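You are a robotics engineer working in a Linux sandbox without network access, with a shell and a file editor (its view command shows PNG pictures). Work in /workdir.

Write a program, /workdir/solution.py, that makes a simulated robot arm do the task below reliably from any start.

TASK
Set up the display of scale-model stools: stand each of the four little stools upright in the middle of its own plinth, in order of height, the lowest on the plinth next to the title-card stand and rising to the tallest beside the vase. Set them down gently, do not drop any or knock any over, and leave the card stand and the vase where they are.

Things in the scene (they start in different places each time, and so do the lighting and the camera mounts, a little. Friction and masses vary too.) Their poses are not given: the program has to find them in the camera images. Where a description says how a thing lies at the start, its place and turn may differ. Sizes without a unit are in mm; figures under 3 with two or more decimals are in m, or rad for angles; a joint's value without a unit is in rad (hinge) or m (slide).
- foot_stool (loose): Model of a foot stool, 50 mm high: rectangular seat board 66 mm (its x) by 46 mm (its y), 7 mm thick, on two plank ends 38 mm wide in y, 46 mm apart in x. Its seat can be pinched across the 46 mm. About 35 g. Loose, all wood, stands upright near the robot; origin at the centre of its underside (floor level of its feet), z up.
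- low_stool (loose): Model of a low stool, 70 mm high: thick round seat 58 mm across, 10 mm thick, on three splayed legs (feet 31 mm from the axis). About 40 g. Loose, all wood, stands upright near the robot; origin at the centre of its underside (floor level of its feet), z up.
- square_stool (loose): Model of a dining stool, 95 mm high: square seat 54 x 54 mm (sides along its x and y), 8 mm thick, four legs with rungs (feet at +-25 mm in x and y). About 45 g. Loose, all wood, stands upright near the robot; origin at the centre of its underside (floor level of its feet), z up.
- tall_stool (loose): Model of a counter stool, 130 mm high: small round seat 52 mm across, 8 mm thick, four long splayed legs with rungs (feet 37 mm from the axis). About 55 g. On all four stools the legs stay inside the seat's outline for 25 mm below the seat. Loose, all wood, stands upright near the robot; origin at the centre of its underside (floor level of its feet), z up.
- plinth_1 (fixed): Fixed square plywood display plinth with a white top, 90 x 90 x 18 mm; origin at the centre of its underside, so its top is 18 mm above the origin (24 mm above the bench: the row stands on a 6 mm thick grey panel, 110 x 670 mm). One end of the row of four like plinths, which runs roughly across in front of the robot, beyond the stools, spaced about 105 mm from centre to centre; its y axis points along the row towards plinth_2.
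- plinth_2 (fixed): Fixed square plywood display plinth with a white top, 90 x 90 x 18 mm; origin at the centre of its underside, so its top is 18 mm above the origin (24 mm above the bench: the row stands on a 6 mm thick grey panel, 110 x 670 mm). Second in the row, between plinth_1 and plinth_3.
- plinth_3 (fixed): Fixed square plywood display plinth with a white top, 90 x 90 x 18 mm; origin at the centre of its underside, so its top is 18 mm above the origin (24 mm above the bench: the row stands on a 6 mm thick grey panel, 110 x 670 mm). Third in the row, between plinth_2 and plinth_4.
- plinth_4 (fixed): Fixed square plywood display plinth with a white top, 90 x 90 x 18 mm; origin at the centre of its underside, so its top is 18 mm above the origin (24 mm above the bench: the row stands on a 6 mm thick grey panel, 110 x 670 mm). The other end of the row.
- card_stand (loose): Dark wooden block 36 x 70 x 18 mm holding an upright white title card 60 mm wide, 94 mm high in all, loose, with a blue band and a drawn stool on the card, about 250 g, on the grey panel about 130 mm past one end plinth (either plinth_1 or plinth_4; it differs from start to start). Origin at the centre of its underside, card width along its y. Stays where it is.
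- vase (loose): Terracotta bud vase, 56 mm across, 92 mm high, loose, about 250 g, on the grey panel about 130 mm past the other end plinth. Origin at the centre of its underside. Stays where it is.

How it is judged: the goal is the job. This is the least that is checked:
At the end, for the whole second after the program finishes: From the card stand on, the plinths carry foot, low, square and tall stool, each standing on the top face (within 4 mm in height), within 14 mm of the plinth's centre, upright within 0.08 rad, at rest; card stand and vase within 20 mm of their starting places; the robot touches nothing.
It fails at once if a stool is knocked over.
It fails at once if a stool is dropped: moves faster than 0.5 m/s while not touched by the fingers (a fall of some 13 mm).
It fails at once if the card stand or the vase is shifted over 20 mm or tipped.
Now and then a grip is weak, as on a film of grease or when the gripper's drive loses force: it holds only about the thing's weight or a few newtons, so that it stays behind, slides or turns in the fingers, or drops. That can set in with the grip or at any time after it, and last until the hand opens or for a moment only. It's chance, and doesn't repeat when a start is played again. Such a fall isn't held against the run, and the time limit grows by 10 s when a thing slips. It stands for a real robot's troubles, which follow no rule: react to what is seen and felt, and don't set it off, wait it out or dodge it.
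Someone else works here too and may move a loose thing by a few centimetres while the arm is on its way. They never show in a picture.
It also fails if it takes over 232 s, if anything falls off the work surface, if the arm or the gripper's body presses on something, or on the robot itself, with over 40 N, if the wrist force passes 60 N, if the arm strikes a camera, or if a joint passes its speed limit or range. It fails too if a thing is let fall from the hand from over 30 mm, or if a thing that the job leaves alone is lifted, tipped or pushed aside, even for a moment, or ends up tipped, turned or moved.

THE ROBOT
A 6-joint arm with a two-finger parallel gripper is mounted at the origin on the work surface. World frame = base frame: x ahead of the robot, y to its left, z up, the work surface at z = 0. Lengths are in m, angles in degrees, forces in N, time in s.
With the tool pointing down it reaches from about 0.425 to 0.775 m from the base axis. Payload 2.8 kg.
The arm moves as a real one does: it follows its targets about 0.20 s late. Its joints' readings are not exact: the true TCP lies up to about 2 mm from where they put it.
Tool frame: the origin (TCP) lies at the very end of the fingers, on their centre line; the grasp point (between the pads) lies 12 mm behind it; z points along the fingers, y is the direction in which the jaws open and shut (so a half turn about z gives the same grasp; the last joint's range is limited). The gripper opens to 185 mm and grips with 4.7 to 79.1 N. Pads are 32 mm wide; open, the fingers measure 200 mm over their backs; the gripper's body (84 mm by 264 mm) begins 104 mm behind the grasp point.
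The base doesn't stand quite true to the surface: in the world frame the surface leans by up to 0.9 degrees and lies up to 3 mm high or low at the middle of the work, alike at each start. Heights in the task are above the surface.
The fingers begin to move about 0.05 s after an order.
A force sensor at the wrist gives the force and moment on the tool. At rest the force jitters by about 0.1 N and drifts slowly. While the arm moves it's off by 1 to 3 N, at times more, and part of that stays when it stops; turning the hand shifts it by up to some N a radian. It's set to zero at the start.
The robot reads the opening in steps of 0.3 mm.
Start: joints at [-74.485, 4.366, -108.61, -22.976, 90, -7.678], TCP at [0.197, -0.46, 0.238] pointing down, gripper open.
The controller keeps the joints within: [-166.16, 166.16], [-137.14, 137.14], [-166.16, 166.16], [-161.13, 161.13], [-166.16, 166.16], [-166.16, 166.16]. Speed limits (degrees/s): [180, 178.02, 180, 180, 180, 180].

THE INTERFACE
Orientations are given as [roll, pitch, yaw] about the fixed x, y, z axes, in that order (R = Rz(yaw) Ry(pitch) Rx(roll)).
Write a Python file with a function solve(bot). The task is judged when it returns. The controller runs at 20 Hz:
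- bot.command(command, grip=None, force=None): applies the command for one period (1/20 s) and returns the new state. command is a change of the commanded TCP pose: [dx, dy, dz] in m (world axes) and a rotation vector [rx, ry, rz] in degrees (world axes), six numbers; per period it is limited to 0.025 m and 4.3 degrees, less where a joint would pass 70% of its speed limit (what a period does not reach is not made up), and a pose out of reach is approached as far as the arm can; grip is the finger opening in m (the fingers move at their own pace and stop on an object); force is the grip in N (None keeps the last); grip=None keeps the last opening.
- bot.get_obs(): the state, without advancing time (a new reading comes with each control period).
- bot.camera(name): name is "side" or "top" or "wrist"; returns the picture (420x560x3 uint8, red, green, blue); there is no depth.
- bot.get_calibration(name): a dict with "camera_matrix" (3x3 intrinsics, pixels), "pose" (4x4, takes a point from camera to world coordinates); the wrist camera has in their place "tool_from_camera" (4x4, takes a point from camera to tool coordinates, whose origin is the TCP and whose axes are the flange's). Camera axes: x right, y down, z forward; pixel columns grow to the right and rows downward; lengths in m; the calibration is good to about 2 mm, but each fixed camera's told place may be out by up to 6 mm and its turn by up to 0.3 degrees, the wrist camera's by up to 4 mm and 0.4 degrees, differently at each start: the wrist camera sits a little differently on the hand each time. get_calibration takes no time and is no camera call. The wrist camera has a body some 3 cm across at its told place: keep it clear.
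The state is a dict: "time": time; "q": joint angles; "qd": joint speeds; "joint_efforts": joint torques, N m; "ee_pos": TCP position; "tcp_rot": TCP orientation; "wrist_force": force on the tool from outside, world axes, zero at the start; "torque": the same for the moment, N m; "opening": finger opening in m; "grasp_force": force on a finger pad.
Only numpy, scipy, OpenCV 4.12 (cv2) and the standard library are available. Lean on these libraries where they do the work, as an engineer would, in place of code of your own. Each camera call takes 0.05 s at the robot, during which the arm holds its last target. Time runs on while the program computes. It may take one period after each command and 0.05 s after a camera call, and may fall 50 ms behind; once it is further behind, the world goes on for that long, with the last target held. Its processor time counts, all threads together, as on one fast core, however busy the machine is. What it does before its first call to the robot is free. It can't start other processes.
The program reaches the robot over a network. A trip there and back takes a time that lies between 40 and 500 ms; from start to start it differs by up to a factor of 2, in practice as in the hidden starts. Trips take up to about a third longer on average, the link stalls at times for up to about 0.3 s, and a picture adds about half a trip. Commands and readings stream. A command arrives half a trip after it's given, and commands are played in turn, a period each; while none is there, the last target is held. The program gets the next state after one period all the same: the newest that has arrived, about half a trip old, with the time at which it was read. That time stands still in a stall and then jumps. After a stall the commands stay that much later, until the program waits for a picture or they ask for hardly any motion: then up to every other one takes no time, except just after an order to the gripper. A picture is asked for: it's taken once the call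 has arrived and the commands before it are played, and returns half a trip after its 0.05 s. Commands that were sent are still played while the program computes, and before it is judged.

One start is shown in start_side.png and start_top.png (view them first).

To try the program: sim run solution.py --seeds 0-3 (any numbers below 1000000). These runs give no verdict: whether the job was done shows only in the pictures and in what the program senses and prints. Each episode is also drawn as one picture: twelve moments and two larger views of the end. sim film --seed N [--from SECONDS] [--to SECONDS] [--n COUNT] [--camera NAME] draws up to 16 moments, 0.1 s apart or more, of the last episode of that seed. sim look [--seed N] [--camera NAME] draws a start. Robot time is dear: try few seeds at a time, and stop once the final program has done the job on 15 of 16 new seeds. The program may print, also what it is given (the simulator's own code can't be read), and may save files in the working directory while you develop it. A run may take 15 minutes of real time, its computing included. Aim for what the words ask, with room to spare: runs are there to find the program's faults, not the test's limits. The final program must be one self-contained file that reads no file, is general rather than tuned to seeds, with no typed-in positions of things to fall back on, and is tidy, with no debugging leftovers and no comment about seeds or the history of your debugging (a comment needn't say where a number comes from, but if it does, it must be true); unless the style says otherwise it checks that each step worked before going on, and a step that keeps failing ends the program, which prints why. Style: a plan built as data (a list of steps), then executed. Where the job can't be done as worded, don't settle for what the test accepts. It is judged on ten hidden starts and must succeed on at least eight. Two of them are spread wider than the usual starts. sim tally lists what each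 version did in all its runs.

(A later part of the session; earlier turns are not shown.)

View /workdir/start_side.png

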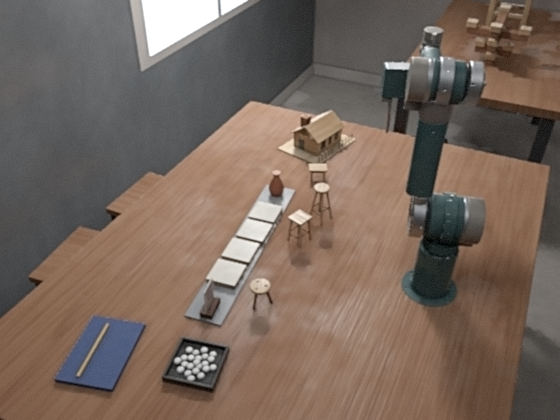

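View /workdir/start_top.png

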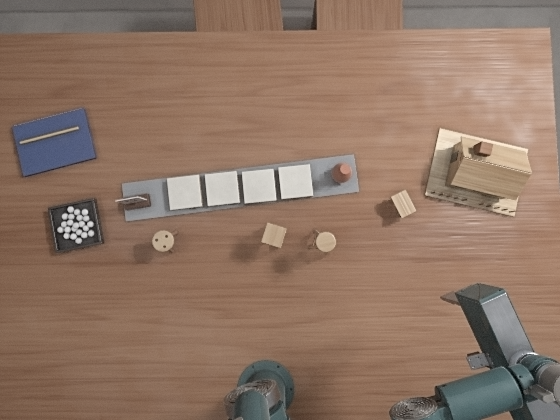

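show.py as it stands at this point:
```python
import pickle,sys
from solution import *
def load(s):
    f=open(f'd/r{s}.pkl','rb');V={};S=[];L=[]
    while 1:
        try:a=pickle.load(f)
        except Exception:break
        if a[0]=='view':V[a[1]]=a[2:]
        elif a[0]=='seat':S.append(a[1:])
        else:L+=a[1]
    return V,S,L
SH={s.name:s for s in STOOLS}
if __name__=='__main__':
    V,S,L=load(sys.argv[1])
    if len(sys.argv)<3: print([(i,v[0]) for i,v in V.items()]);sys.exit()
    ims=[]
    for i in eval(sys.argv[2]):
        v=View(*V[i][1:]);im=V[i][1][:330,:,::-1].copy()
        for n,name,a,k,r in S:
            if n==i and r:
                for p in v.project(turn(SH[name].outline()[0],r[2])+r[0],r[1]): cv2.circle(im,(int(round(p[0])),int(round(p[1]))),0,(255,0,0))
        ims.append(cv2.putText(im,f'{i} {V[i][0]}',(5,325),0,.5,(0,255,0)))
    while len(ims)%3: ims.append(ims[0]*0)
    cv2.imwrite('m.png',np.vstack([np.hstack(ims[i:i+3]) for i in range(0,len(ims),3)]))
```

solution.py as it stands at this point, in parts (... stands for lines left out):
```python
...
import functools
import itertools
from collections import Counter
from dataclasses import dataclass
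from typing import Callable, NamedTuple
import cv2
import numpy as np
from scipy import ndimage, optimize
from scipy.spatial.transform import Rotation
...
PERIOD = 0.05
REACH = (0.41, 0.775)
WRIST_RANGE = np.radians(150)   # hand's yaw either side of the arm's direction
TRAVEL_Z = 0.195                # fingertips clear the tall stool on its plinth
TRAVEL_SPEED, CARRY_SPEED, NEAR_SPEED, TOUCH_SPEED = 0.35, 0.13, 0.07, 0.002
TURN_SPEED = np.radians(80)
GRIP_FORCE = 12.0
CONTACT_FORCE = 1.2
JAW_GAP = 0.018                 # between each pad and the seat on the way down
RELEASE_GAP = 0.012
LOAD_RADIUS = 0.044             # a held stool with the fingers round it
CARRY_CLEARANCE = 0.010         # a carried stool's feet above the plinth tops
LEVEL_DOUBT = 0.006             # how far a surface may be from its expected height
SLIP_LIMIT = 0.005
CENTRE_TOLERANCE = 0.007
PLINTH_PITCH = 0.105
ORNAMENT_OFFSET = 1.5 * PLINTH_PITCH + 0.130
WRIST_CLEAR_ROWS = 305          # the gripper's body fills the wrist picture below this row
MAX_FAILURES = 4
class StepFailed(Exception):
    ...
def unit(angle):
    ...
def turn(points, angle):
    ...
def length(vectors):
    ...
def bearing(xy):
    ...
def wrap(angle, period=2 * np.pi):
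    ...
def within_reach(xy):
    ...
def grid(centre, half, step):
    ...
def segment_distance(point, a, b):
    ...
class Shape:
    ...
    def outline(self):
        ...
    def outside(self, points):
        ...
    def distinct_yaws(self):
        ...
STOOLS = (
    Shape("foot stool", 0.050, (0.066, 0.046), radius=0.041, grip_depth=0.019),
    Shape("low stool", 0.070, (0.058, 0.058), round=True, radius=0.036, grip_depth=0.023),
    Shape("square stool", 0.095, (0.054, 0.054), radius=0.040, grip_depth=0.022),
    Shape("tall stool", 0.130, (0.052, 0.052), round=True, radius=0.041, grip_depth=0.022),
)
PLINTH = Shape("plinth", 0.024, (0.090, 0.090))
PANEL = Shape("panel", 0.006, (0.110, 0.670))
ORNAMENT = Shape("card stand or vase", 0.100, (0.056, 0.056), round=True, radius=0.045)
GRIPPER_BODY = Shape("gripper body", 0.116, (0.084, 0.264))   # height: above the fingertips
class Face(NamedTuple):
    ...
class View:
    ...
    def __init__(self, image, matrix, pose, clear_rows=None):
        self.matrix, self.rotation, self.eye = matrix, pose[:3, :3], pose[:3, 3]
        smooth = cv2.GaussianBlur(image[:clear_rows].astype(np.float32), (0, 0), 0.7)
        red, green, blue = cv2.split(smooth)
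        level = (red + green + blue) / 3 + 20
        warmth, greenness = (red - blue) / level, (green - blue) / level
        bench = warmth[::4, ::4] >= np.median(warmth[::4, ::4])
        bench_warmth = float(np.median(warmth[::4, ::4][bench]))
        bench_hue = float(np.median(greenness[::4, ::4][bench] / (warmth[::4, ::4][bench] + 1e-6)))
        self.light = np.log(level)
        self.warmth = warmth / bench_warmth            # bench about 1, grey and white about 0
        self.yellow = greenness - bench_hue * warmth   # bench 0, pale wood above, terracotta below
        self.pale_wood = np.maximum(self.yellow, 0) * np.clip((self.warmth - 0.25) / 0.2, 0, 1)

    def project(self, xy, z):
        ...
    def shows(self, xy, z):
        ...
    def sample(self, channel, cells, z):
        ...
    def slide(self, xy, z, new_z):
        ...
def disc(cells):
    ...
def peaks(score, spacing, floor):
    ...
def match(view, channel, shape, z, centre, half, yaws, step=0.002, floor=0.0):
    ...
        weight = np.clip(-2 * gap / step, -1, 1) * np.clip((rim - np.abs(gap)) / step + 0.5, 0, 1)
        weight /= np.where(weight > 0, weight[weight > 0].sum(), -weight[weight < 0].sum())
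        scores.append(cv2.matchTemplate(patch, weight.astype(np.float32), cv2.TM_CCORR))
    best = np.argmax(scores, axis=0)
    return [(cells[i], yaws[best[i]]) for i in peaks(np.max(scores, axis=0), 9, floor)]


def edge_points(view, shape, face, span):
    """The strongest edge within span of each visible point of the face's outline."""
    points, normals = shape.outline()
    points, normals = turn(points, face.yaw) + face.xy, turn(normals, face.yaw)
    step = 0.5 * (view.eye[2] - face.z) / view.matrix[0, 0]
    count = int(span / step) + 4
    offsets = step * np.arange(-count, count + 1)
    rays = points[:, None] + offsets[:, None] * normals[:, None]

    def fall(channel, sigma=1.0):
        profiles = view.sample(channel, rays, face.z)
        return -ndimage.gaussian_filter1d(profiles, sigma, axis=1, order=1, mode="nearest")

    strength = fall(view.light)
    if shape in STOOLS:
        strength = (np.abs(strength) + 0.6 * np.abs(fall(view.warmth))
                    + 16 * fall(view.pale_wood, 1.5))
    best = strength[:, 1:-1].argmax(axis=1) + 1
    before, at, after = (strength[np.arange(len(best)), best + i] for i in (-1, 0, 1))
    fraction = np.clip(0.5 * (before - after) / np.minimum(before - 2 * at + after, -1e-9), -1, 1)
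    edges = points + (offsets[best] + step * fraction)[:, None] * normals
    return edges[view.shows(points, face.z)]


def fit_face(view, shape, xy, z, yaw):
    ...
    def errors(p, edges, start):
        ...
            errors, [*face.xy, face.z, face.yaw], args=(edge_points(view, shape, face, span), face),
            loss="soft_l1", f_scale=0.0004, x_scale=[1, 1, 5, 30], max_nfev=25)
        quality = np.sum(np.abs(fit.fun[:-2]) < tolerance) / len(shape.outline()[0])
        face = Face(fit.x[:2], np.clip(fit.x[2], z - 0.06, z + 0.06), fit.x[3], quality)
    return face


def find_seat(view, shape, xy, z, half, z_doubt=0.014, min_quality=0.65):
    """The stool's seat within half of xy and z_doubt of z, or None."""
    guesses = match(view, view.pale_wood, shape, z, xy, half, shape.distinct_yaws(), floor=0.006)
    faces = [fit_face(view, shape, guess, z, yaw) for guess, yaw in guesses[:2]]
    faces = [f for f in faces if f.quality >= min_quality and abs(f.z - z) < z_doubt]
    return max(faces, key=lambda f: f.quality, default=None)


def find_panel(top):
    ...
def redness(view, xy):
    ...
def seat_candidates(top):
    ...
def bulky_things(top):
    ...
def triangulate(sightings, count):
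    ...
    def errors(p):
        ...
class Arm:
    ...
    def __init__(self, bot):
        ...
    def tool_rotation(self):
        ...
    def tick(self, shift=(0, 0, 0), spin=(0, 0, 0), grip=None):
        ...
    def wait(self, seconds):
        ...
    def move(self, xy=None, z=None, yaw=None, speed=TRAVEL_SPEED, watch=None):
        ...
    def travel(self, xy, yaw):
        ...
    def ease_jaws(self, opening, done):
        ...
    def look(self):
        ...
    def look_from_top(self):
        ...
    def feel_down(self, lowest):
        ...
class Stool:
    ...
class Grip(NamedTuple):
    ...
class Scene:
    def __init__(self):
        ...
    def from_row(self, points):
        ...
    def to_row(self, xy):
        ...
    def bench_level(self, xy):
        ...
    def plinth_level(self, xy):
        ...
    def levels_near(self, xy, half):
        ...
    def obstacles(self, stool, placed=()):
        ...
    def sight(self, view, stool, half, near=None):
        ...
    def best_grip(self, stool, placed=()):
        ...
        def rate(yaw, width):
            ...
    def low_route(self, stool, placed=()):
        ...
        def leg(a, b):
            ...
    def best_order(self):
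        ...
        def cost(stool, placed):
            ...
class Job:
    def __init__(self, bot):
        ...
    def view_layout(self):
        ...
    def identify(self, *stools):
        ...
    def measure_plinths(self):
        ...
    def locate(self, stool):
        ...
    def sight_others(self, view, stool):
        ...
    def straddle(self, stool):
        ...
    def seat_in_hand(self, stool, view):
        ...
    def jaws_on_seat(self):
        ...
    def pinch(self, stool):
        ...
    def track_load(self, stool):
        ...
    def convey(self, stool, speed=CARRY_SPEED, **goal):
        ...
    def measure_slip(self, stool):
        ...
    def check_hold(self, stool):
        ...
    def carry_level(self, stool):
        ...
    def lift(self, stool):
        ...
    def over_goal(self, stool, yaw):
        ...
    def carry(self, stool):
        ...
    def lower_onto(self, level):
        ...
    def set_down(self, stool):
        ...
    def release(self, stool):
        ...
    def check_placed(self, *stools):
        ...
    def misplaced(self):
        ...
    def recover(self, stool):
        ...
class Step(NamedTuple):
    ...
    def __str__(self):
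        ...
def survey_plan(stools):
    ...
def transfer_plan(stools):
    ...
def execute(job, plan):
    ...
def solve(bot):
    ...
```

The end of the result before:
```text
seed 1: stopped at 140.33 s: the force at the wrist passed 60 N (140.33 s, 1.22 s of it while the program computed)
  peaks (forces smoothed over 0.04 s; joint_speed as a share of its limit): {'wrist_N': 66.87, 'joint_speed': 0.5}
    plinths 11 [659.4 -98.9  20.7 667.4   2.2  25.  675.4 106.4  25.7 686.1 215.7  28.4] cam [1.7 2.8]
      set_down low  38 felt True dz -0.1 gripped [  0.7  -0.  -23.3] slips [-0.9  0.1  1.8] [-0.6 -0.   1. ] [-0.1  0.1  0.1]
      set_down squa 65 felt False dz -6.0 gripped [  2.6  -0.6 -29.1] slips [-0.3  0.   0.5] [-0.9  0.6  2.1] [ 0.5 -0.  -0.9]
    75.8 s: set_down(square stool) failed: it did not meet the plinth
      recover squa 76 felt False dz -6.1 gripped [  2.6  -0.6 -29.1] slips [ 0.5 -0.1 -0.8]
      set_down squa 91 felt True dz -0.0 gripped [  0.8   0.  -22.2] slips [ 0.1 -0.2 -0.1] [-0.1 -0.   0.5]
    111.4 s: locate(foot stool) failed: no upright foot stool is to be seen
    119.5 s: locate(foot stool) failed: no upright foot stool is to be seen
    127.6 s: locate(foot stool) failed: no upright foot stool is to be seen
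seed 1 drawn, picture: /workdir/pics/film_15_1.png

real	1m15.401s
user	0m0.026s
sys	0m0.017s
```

```bash
cd /workdir; python3 show.py 1; python3 - <<'E'
from show import *
np.set_printoptions(precision=1,suppress=True,linewidth=200)
V,S,L=load(1)
for n,name,a,k,r in S:
    if r or name[:4] in V[n][0]: print(n,V[n][0],name[:4],a[0]*1e3,round(a[1]*1e3),r and (r[0]*1e3,round(r[1]*1e3,1).item(),round(r[3],2).item()))
E
```

View /workdir/pics/film_15_1.png

```text
[(0, 'view_layout  0'), (1, 'identify foot 0'), (2, 'identify foot 0'), (3, 'identify foot 0'), (4, 'identify foot 0'), (5, 'measure_plinths  10'), (6, 'measure_plinths  10'), (7, 'measure_plinths  10'), (8, 'measure_plinths  10'), (9, 'locate low  22'), (10, 'straddle low  25'), (11, 'straddle low  25'), (12, 'pinch low  30'), (13, 'lift low  32'), (14, 'carry low  34'), (15, 'set_down low  38'), (16, 'check_placed low  48'), (17, 'locate squa 49'), (18, 'straddle squa 52'), (19, 'straddle squa 52'), (20, 'pinch squa 56'), (21, 'lift squa 58'), (22, 'carry squa 60'), (23, 'set_down squa 65'), (24, 'set_down squa 65'), (25, 'locate squa 79'), (26, 'straddle squa 83'), (27, 'straddle squa 83'), (28, 'pinch squa 87'), (29, 'lift squa 89'), (30, 'set_down squa 91'), (31, 'check_placed squa 101'), (32, 'locate foot 102'), (33, 'view_layout  106'), (34, 'identify foot 108'), (35, 'locate foot 111'), (36, 'view_layout  114'), (37, 'identify foot 116'), (38, 'locate foot 120'), (39, 'view_layout  122'), (40, 'identify foot 124'), (41, 'locate foot 128'), (42, 'view_layout  130'), (43, 'identify foot 132'), (44, 'identify foot 132')]
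1 identify foot 0 foot [ 363.5 -321. ] 50 (array([ 367.9, -338. ]), 57.6, 1.0)
2 identify foot 0 squa [ 528.5 -105. ] 95 (array([ 530.2, -111.5]), 101.7, 1.0)
3 identify foot 0 low  [513.5 156. ] 70 (array([518. , 152.8]), 71.6, 1.0)
4 identify foot 0 tall [360.5 345. ] 130 (array([363.9, 320.4]), 130.1, 0.98)
9 locate low  22 low  [517.8 152.6] 73 (array([520.2, 149.5]), 71.5, 1.0)
10 straddle low  25 low  [520.4 149.6] 73 (array([519.4, 149.3]), 69.6, 1.0)
11 straddle low  25 low  [520.2 149.7] 73 (array([519.8, 149.4]), 71.1, 0.98)
12 pinch low  30 low  [520.4 149.2] 73 (array([521. , 149.4]), 73.7, 0.94)
13 lift low  32 low  [520.3 149.2] 105 (array([520.1, 149. ]), 103.2, 0.94)
14 carry low  34 low  [565.2  25.9] 105 (array([565.2,  25.9]), 104.2, 0.94)
15 set_down low  38 low  [667.4   1.7] 105 (array([668. ,   1.8]), 105.1, 0.94)
16 check_placed low  48 low  [667.4   2.2] 94 (array([668.4,   1.4]), 93.4, 1.0)
17 locate squa 49 squa [ 528.8 -111.7] 93 (array([ 530.1, -115.4]), 100.1, 1.0)
17 locate squa 49 low  [668.6   1.4] 94 (array([667.5,   1.2]), 95.6, 0.88)
18 straddle squa 52 squa [ 528.6 -116. ] 93 (array([ 529.2, -115.4]), 96.3, 1.0)
19 straddle squa 52 squa [ 528.2 -115.7] 93 (array([ 529.7, -115.5]), 97.7, 1.0)
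20 pinch squa 56 squa [ 528.3 -116.2] 94 (array([ 530.8, -115.3]), 100.6, 0.83)
21 lift squa 58 squa [ 528.3 -116.3] 132 (array([ 530.4, -115.4]), 138.4, 0.81)
22 carry squa 60 squa [571.7  99.9] 132 (array([573.3,  99.7]), 136.8, 0.79)
22 carry squa 60 low  [667.9   1.6] 94 (array([668.8,   2.6]), 93.0, 0.98)
23 set_down squa 65 squa [673.7 106.3] 132 (array([676.8, 106.7]), 139.8, 0.85)
23 set_down squa 65 low  [668.6   3.1] 94 (array([669.3,   3.3]), 93.9, 0.98)
24 set_down squa 65 squa [674.3 106. ] 117 (array([677.4, 106.4]), 124.4, 0.83)
24 set_down squa 65 low  [669.3   3.3] 94 (array([668.9,   2.8]), 93.9, 1.0)
25 locate squa 79 squa [674.3 106. ] 97 None
25 locate squa 79 squa [674.3 106. ] 121 (array([676.4, 106.5]), 129.5, 0.94)
26 straddle squa 83 squa [677.  104.6] 121 (array([676.9, 104.6]), 118.1, 1.0)
27 straddle squa 83 squa [676.8 105.5] 121 (array([677. , 105.1]), 119.7, 1.0)
28 pinch squa 87 squa [676.9 105. ] 122 (array([677. , 105.7]), 122.0, 0.88)
29 lift squa 89 squa [676.8 105. ] 132 (array([676.7, 105.8]), 131.8, 0.88)
30 set_down squa 91 squa [675.4 104.9] 132 (array([675.5, 105.6]), 131.5, 0.9)
31 check_placed squa 101 squa [675.4 106.4] 121 (array([676.7, 104.6]), 119.0, 1.0)
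32 locate foot 102 foot [ 366.8 -337.7] 43 None
34 identify foot 108 foot [ 363.5 -321. ] 43 None
35 locate foot 111 foot [ 366.8 -337.7] 43 None
37 identify foot 116 foot [ 363.5 -321. ] 43 None
38 locate foot 120 foot [ 366.8 -337.7] 43 None
40 identify foot 124 foot [ 363.5 -321. ] 43 None
41 locate foot 128 foot [ 366.8 -337.7] 43 None
43 identify foot 132 foot [ 363.5 -321. ] 43 None
44 identify foot 132 foot [ 516.5 -546. ] 40 (array([ 562.6, -503.8]), 45.8, 0.9)
```

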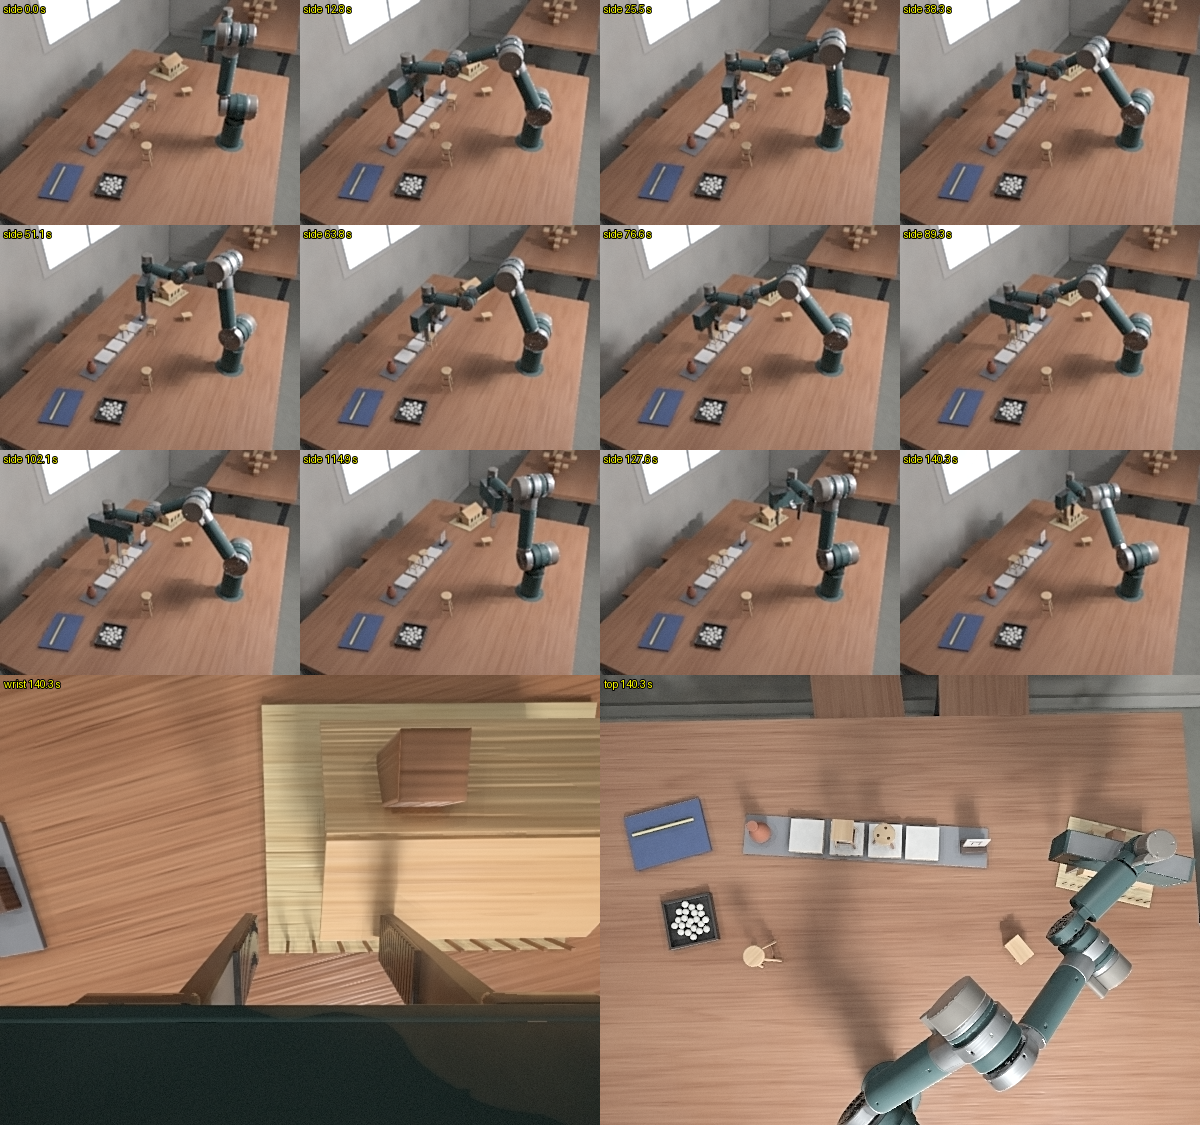

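```bash
cd /workdir; python3 - <<'E'
s=open('solution.py').read()
def rep(a,b):
    global s
    assert s.count(a)==1,a
    s=s.replace(a,b)
rep("self.light = np.log(level)\n","self.light = blue                              # where pale things stand out most\n")
a=s.index("def edge_points");b=s.index("def find_seat")
s=s[:a]+'''def edge_points(view, shape, face):
    """The strongest edge near each point of the face's outline, where there is a true one."""
    points, normals = shape.outline()
    points, normals = turn(points, face.yaw) + face.xy, turn(normals, face.yaw)
    step = 0.5 * (view.eye[2] - face.z) / view.matrix[0, 0]
    count = int(0.004 / step) + 4
    offsets = step * np.arange(-count, count + 1)
    rays = points[:, None] + offsets[:, None] * normals[:, None]

    def profiles(channel):
        """The channel along each ray, as a share of its usual value inside the outline."""
        values = view.sample(channel, rays, face.z)
        return values / (np.median(values[:, :4]) + 1e-4)

    def fall(values, sigma):
        return -ndimage.gaussian_filter1d(values, sigma, axis=1, order=1, mode="nearest")

    colour = profiles(view.light)
    strength = fall(colour, 1.0)
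    if shape in STOOLS:
        colour = profiles(view.pale_wood)
        strength = np.abs(strength) + 0.4 * fall(colour, 1.5)
    best = strength[:, 1:-1].argmax(axis=1) + 1
    before, at, after = (strength[np.arange(len(best)), best + i] for i in (-1, 0, 1))
    fraction = np.clip(0.5 * (before - after) / np.minimum(before - 2 * at + after, -1e-9), -1, 1)
    edges = points + (offsets[best] + step * fraction)[:, None] * normals
    contrast = colour[:, :4].mean(axis=1) - colour[:, count:].min(axis=1)
    return edges[view.shows(points, face.z) & (contrast > 0.25)]


def fit_face(view, shape, xy, z, yaw):
    """Fit the shape's outline to edges near a guess. Its height follows from its apparent size."""
    def errors(p, edges, start):
        gaps = shape.outside(turn(view.slide(edges, start.z, p[2]) - p[:2], -p[3]))
        return np.r_[gaps, (p - guess) * [1e-2, 1e-2, 1e-2, 1e-4]]

    guess, face = np.r_[xy, z, yaw], Face(xy, z, yaw, 0.0)
    for _ in range(2):
        fit = optimize.least_squares(
            errors, [*face.xy, face.z, face.yaw], args=(edge_points(view, shape, face), face),
            loss="soft_l1", f_scale=0.0004, x_scale=[1, 1, 5, 30], max_nfev=25)
        quality = np.sum(np.abs(fit.fun[:-4]) < 0.0013) / len(shape.outline()[0])
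        face = Face(fit.x[:2], np.clip(fit.x[2], z - 0.06, z + 0.06), fit.x[3], quality)
    return face


def stands_out(view, shape, face):
    """Whether the face is pale wood all over and most of what surrounds it is not."""
    rings = turn(shape.outline()[0], face.yaw) * np.array([0.3, 0.8, 1.3])[:, None, None]
    wood = view.sample(view.pale_wood, face.xy + rings, face.z)
    return np.percentile(wood[:2], 20) > 2 * np.median(wood[2]) + 0.003


'''+s[b:]
rep("""    faces = [f for f in faces if f.quality >= min_quality and abs(f.z - z) < z_doubt]
""","""    faces = [f for f in faces
             if f.quality >= min_quality and abs(f.z - z) < z_doubt and stands_out(view, shape, f)]
""")
open('solution.py','w').write(s)
E
cat > t.py <<'E'
from show import *
import sys
np.set_printoptions(precision=1,suppress=True,linewidth=200)
V,S,L=load(1)
VV={i:View(*v[1:]) for i,v in V.items()}
for n,name,a,k,r in S:
    q=find_seat(VV[n],SH[name],*a,**k)
    if r or q: print(n,V[n][0],name[:4],round(a[1]*1e3),*[r and (r[0]*1e3,round(r[1]*1e3,1).item(),round(r[3],2).item()) for r in(r,q)])
D=pickle.load(open('d/w0.pkl','rb'));W=[View(s['im'],s['K'],s['pose'],305) for s in D['shots']]
for i,sh in enumerate(STOOLS):
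    for k in range(6+5*i,11+5*i):
        r=find_seat(W[k],sh,D['shots'][6+5*i]['xy'],sh.height,.05);print(sh.name,r and (r[0]*1e3,round(r[1]*1e3,1).item(),round(r[3],2).item()))
# bundle tests
for views,(c,ry) in(([VV[i] for i in (2,3,5,6,7,8)],find_panel(VV[0])),([W[i] for i in(2,3,4,6,16,21)],D['row'])):
    obs=[]
    for v in views:
        for i in range(4):
            for xy,yaw in match(v,v.light,PLINTH,.024,c+turn([0,(i-1.5)*.105],ry),.03,[ry])[:1]:
                f=fit_face(v,PLINTH,xy,.024,yaw)
                if f.quality>.8: obs.append((i,v,v.project(f.xy,f.z)));print(i,f.xy*1e3,round(f.z*1e3,1),round(f.quality,2),obs[-1][2])
    for wr,wk in((1e4,1e4),(30,1e4),(30,1)):
        def e(p):
            o=[]
            for i,v,uv in obs:
                q=Rotation.from_rotvec(p[14:17]).apply((p[3*i:3*i+3]-v.eye)@v.rotation-np.r_[p[12:14],0.2*p[13]*-1]);q=q[:2]/q[2];q=q*(1+p[17]*q@q)
                o+=list(q*v.matrix[0,0]+v.matrix[:2,2]-uv)
            return np.r_[o,p[14:17]*wr,p[17]*wk,p[12:14]*50]
        r=optimize.least_squares(e,np.r_[[.65,0,.024]*4,np.zeros(6)]);print(r.x[2:12:3]*1e3,r.x[12:14]*1e3,r.x[14:]*1e3,r.fun.std())
E
python3 t.py
```

```text
1 identify foot 0 foot 50 (array([ 367.9, -338. ]), 57.6, 1.0) (array([ 367.1, -337.9]), 53.7, 1.0)
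2 identify foot 0 squa 95 (array([ 530.2, -111.5]), 101.7, 1.0) (array([ 529.3, -111.7]), 98.0, 1.0)
3 identify foot 0 low  70 (array([518. , 152.8]), 71.6, 1.0) (array([517.4, 152.3]), 67.8, 1.0)
4 identify foot 0 tall 130 (array([363.9, 320.4]), 130.1, 0.98) (array([363.3, 319.2]), 126.6, 1.0)
9 locate low  22 low  73 (array([520.2, 149.5]), 71.5, 1.0) (array([519.4, 149. ]), 67.5, 1.0)
10 straddle low  25 low  73 (array([519.4, 149.3]), 69.6, 1.0) (array([518.6, 148.9]), 67.1, 0.98)
11 straddle low  25 low  73 (array([519.8, 149.4]), 71.1, 0.98) (array([518.8, 148.9]), 68.9, 0.94)
12 pinch low  30 low  73 (array([521. , 149.4]), 73.7, 0.94) (array([519. , 148.2]), 69.2, 0.77)
13 lift low  32 low  105 (array([520.1, 149. ]), 103.2, 0.94) (array([518.8, 148.3]), 100.4, 0.83)
14 carry low  34 low  105 (array([565.2,  25.9]), 104.2, 0.94) (array([563.6,  24.9]), 100.5, 0.83)
15 set_down low  38 low  105 (array([668. ,   1.8]), 105.1, 0.94) (array([667.8,   1.8]), 104.4, 0.81)
16 check_placed low  48 low  94 (array([668.4,   1.4]), 93.4, 1.0) (array([668.5,   1.3]), 93.8, 0.92)
17 locate squa 49 squa 93 (array([ 530.1, -115.4]), 100.1, 1.0) (array([ 529.4, -115.7]), 97.2, 1.0)
17 locate squa 49 low  94 (array([667.5,   1.2]), 95.6, 0.88) (array([667.3,   1.1]), 96.4, 0.83)
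18 straddle squa 52 squa 93 (array([ 529.2, -115.4]), 96.3, 1.0) (array([ 528.6, -115.6]), 94.6, 0.98)
19 straddle squa 52 squa 93 (array([ 529.7, -115.5]), 97.7, 1.0) (array([ 528.5, -115.8]), 95.4, 1.0)
20 pinch squa 56 squa 94 (array([ 530.8, -115.3]), 100.6, 0.83) (array([ 529.4, -115.9]), 97.2, 0.73)
21 lift squa 58 squa 132 (array([ 530.4, -115.4]), 138.4, 0.81) (array([ 529.1, -116.1]), 135.1, 0.75)
22 carry squa 60 squa 132 (array([573.3,  99.7]), 136.8, 0.79) (array([572.4,  99.5]), 134.7, 0.75)
22 carry squa 60 low  94 (array([668.8,   2.6]), 93.0, 0.98) (array([668.7,   2.7]), 93.0, 0.98)
23 set_down squa 65 squa 132 (array([676.8, 106.7]), 139.8, 0.85) (array([679. , 107.8]), 144.1, 0.65)
23 set_down squa 65 low  94 (array([669.3,   3.3]), 93.9, 0.98) (array([669.3,   3.2]), 94.1, 0.9)
24 set_down squa 65 squa 117 (array([677.4, 106.4]), 124.4, 0.83) (array([681.1, 107.5]), 131.5, 0.54)
24 set_down squa 65 low  94 (array([668.9,   2.8]), 93.9, 1.0) (array([669.1,   2.9]), 94.1, 0.92)
25 locate squa 79 squa 121 (array([676.4, 106.5]), 129.5, 0.94) None
26 straddle squa 83 squa 121 (array([676.9, 104.6]), 118.1, 1.0) (array([676.9, 105. ]), 118.9, 0.9)
27 straddle squa 83 squa 121 (array([677. , 105.1]), 119.7, 1.0) (array([676.9, 105.3]), 119.9, 0.83)
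28 pinch squa 87 squa 122 (array([677. , 105.7]), 122.0, 0.88) (array([675.7, 108.4]), 127.4, 0.6)
29 lift squa 89 squa 132 (array([676.7, 105.8]), 131.8, 0.88) (array([676.1, 107. ]), 133.9, 0.69)
30 set_down squa 91 squa 132 (array([675.5, 105.6]), 131.5, 0.9) (array([674.1, 108.3]), 136.9, 0.67)
31 check_placed squa 101 squa 121 (array([676.7, 104.6]), 119.0, 1.0) (array([676.7, 104.8]), 119.1, 0.96)
32 locate foot 102 foot 43 None (array([ 366.1, -343.4]), 55.2, 1.0)
34 identify foot 108 foot 43 None (array([ 367.2, -341.6]), 54.6, 1.0)
35 locate foot 111 foot 43 None (array([ 365.5, -342.6]), 55.7, 1.0)
37 identify foot 116 foot 43 None (array([ 367.1, -341.4]), 54.5, 1.0)
38 locate foot 120 foot 43 None (array([ 365.8, -343. ]), 55.6, 1.0)
40 identify foot 124 foot 43 None (array([ 367. , -341.3]), 54.4, 1.0)
41 locate foot 128 foot 43 None (array([ 365.5, -343.4]), 54.4, 1.0)
43 identify foot 132 foot 43 None (array([ 367.7, -341.3]), 54.3, 1.0)
44 identify foot 132 foot 40 (array([ 562.6, -503.8]), 45.8, 0.9) None
foot stool (array([436.4,   8.1]), 56.2, 1.0)
foot stool (array([435.5,   8.2]), 54.4, 1.0)
foot stool (array([435.8,   8. ]), 55.6, 1.0)
foot stool (array([436.5,   7.3]), 57.3, 0.83)
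foot stool (array([436.4,   7.3]), 63.4, 0.81)
low stool (array([ 398.5, -360.6]), 67.5, 1.0)
low stool (array([ 397.4, -359.8]), 67.5, 1.0)
low stool (array([ 397.7, -360.4]), 69.7, 1.0)
low stool (array([ 397.7, -361.4]), 71.0, 0.9)
low stool (array([ 397.3, -361.4]), 76.1, 0.94)
square stool (array([450.6, 217.7]), 98.4, 1.0)
square stool (array([449.7, 216.2]), 96.2, 1.0)
square stool (array([450.6, 216.2]), 97.8, 0.98)
square stool (array([450.9, 215.7]), 98.2, 0.85)
square stool (array([450.9, 215.6]), 104.1, 0.88)
tall stool (array([541.9,  99.4]), 124.6, 0.98)
tall stool (array([540.8, 100. ]), 124.0, 0.77)
tall stool (array([541.7, 100. ]), 127.9, 0.9)
tall stool (array([541.3,  98.7]), 126.9, 0.83)
tall stool (array([541.7,  99. ]), 133.9, 0.81)
0 [657.6 -94.4] 27.1 1.0 [262.   88.8]
1 [665.4   5.4] 29.0 1.0 [172.8  99.9]
2 [672.9 108.5] 29.8 1.0 [ 81.8 111.9]
1 [664.8   6.1] 27.6 1.0 [460.7 110. ]
2 [672.9 109.3] 27.5 0.94 [376.8  74.5]
1 [666.3   5.5] 25.8 1.0 [478.7 132.2]
2 [674.4 109.3] 26.9 1.0 [387.9 133.2]
3 [684.2 218.6] 28.7 1.0 [291.9 132.9]
0 [657.1 -95.7] 26.8 0.96 [304.9 132.8]
1 [665.4   4.2] 28.1 1.0 [216.9 133.2]
2 [673.1 107.9] 28.3 1.0 [125.7 134.5]
0 [656.2 -97.8] 26.2 1.0 [340.4 223.1]
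1 [664.    2.3] 26.7 1.0 [319.  141.5]
2 [671.  105.9] 27.0 0.9 [293.6  48. ]
2 [679. 109.] 27.5 1.0 [269.7 124.2]
3 [688.7 217.5] 30.2 1.0 [245.8 215. ]
[23.7 24.9 25.6 28.4] [ 3.  -1.9] [ 0.  0. -0.  0.] 0.4179376297534426
[22.6 23.6 24.4 27.7] [ 3.1 -4.7] [ 6.8  0.6 -3.9  0. ] 0.32034743613429506
[22.3 23.1 24.  27.4] [ 3.3 -4.8] [ 6.8  1.1 -3.7  3.4] 0.319290600285071
0 [ 634.1 -105.9] 27.5 1.0 [292.1 117.1]
1 [651.9  -1.7] 31.8 1.0 [203.4 114.3]
2 [661.6  98.5] 32.8 0.96 [118.8 118.2]
0 [ 633.9 -105.8] 25.0 0.9 [423.7 117.4]
1 [651.9   0.2] 27.5 1.0 [335.4 114.8]
2 [661.6 100.7] 29.6 1.0 [251.4 118.6]
3 [673.5 203.4] 31.1 0.88 [164.9 120.9]
1 [653.   -0.1] 25.0 1.0 [467.4 113.7]
2 [662.8 101.6] 27.9 1.0 [383.5 117.5]
3 [674.8 205. ] 29.3 1.0 [297.  119.8]
1 [651.7  -0. ] 29.5 0.83 [177.7  43.6]
2 [660.9  99.9] 32.1 0.98 [104.7  99.7]
2 [663.2  99.1] 26.2 1.0 [494.9 128.9]
3 [675.1 202.9] 27.2 0.96 [437.7  56.5]
1 [652.6  -2.2] 26.6 1.0 [407.6 129.3]
2 [662.5  98.9] 29.0 1.0 [322.  102.1]
3 [674.5 201.8] 30.7 1.0 [231.2  71.5]
[23.4 24.1 25.2 24.7] [-0.1 -3. ] [-0. -0. -0. -0.] 0.4080636551364609
[27.6 27.3 26.9 27. ] [-5.5  1.2] [-10.9 -11.2  -3.2   0. ] 0.2920354812548596
[26.9 26.3 25.7 25.8] [-6.2  0.8] [-10.2 -12.6  -3.4   7.2] 0.28295749405614423
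```

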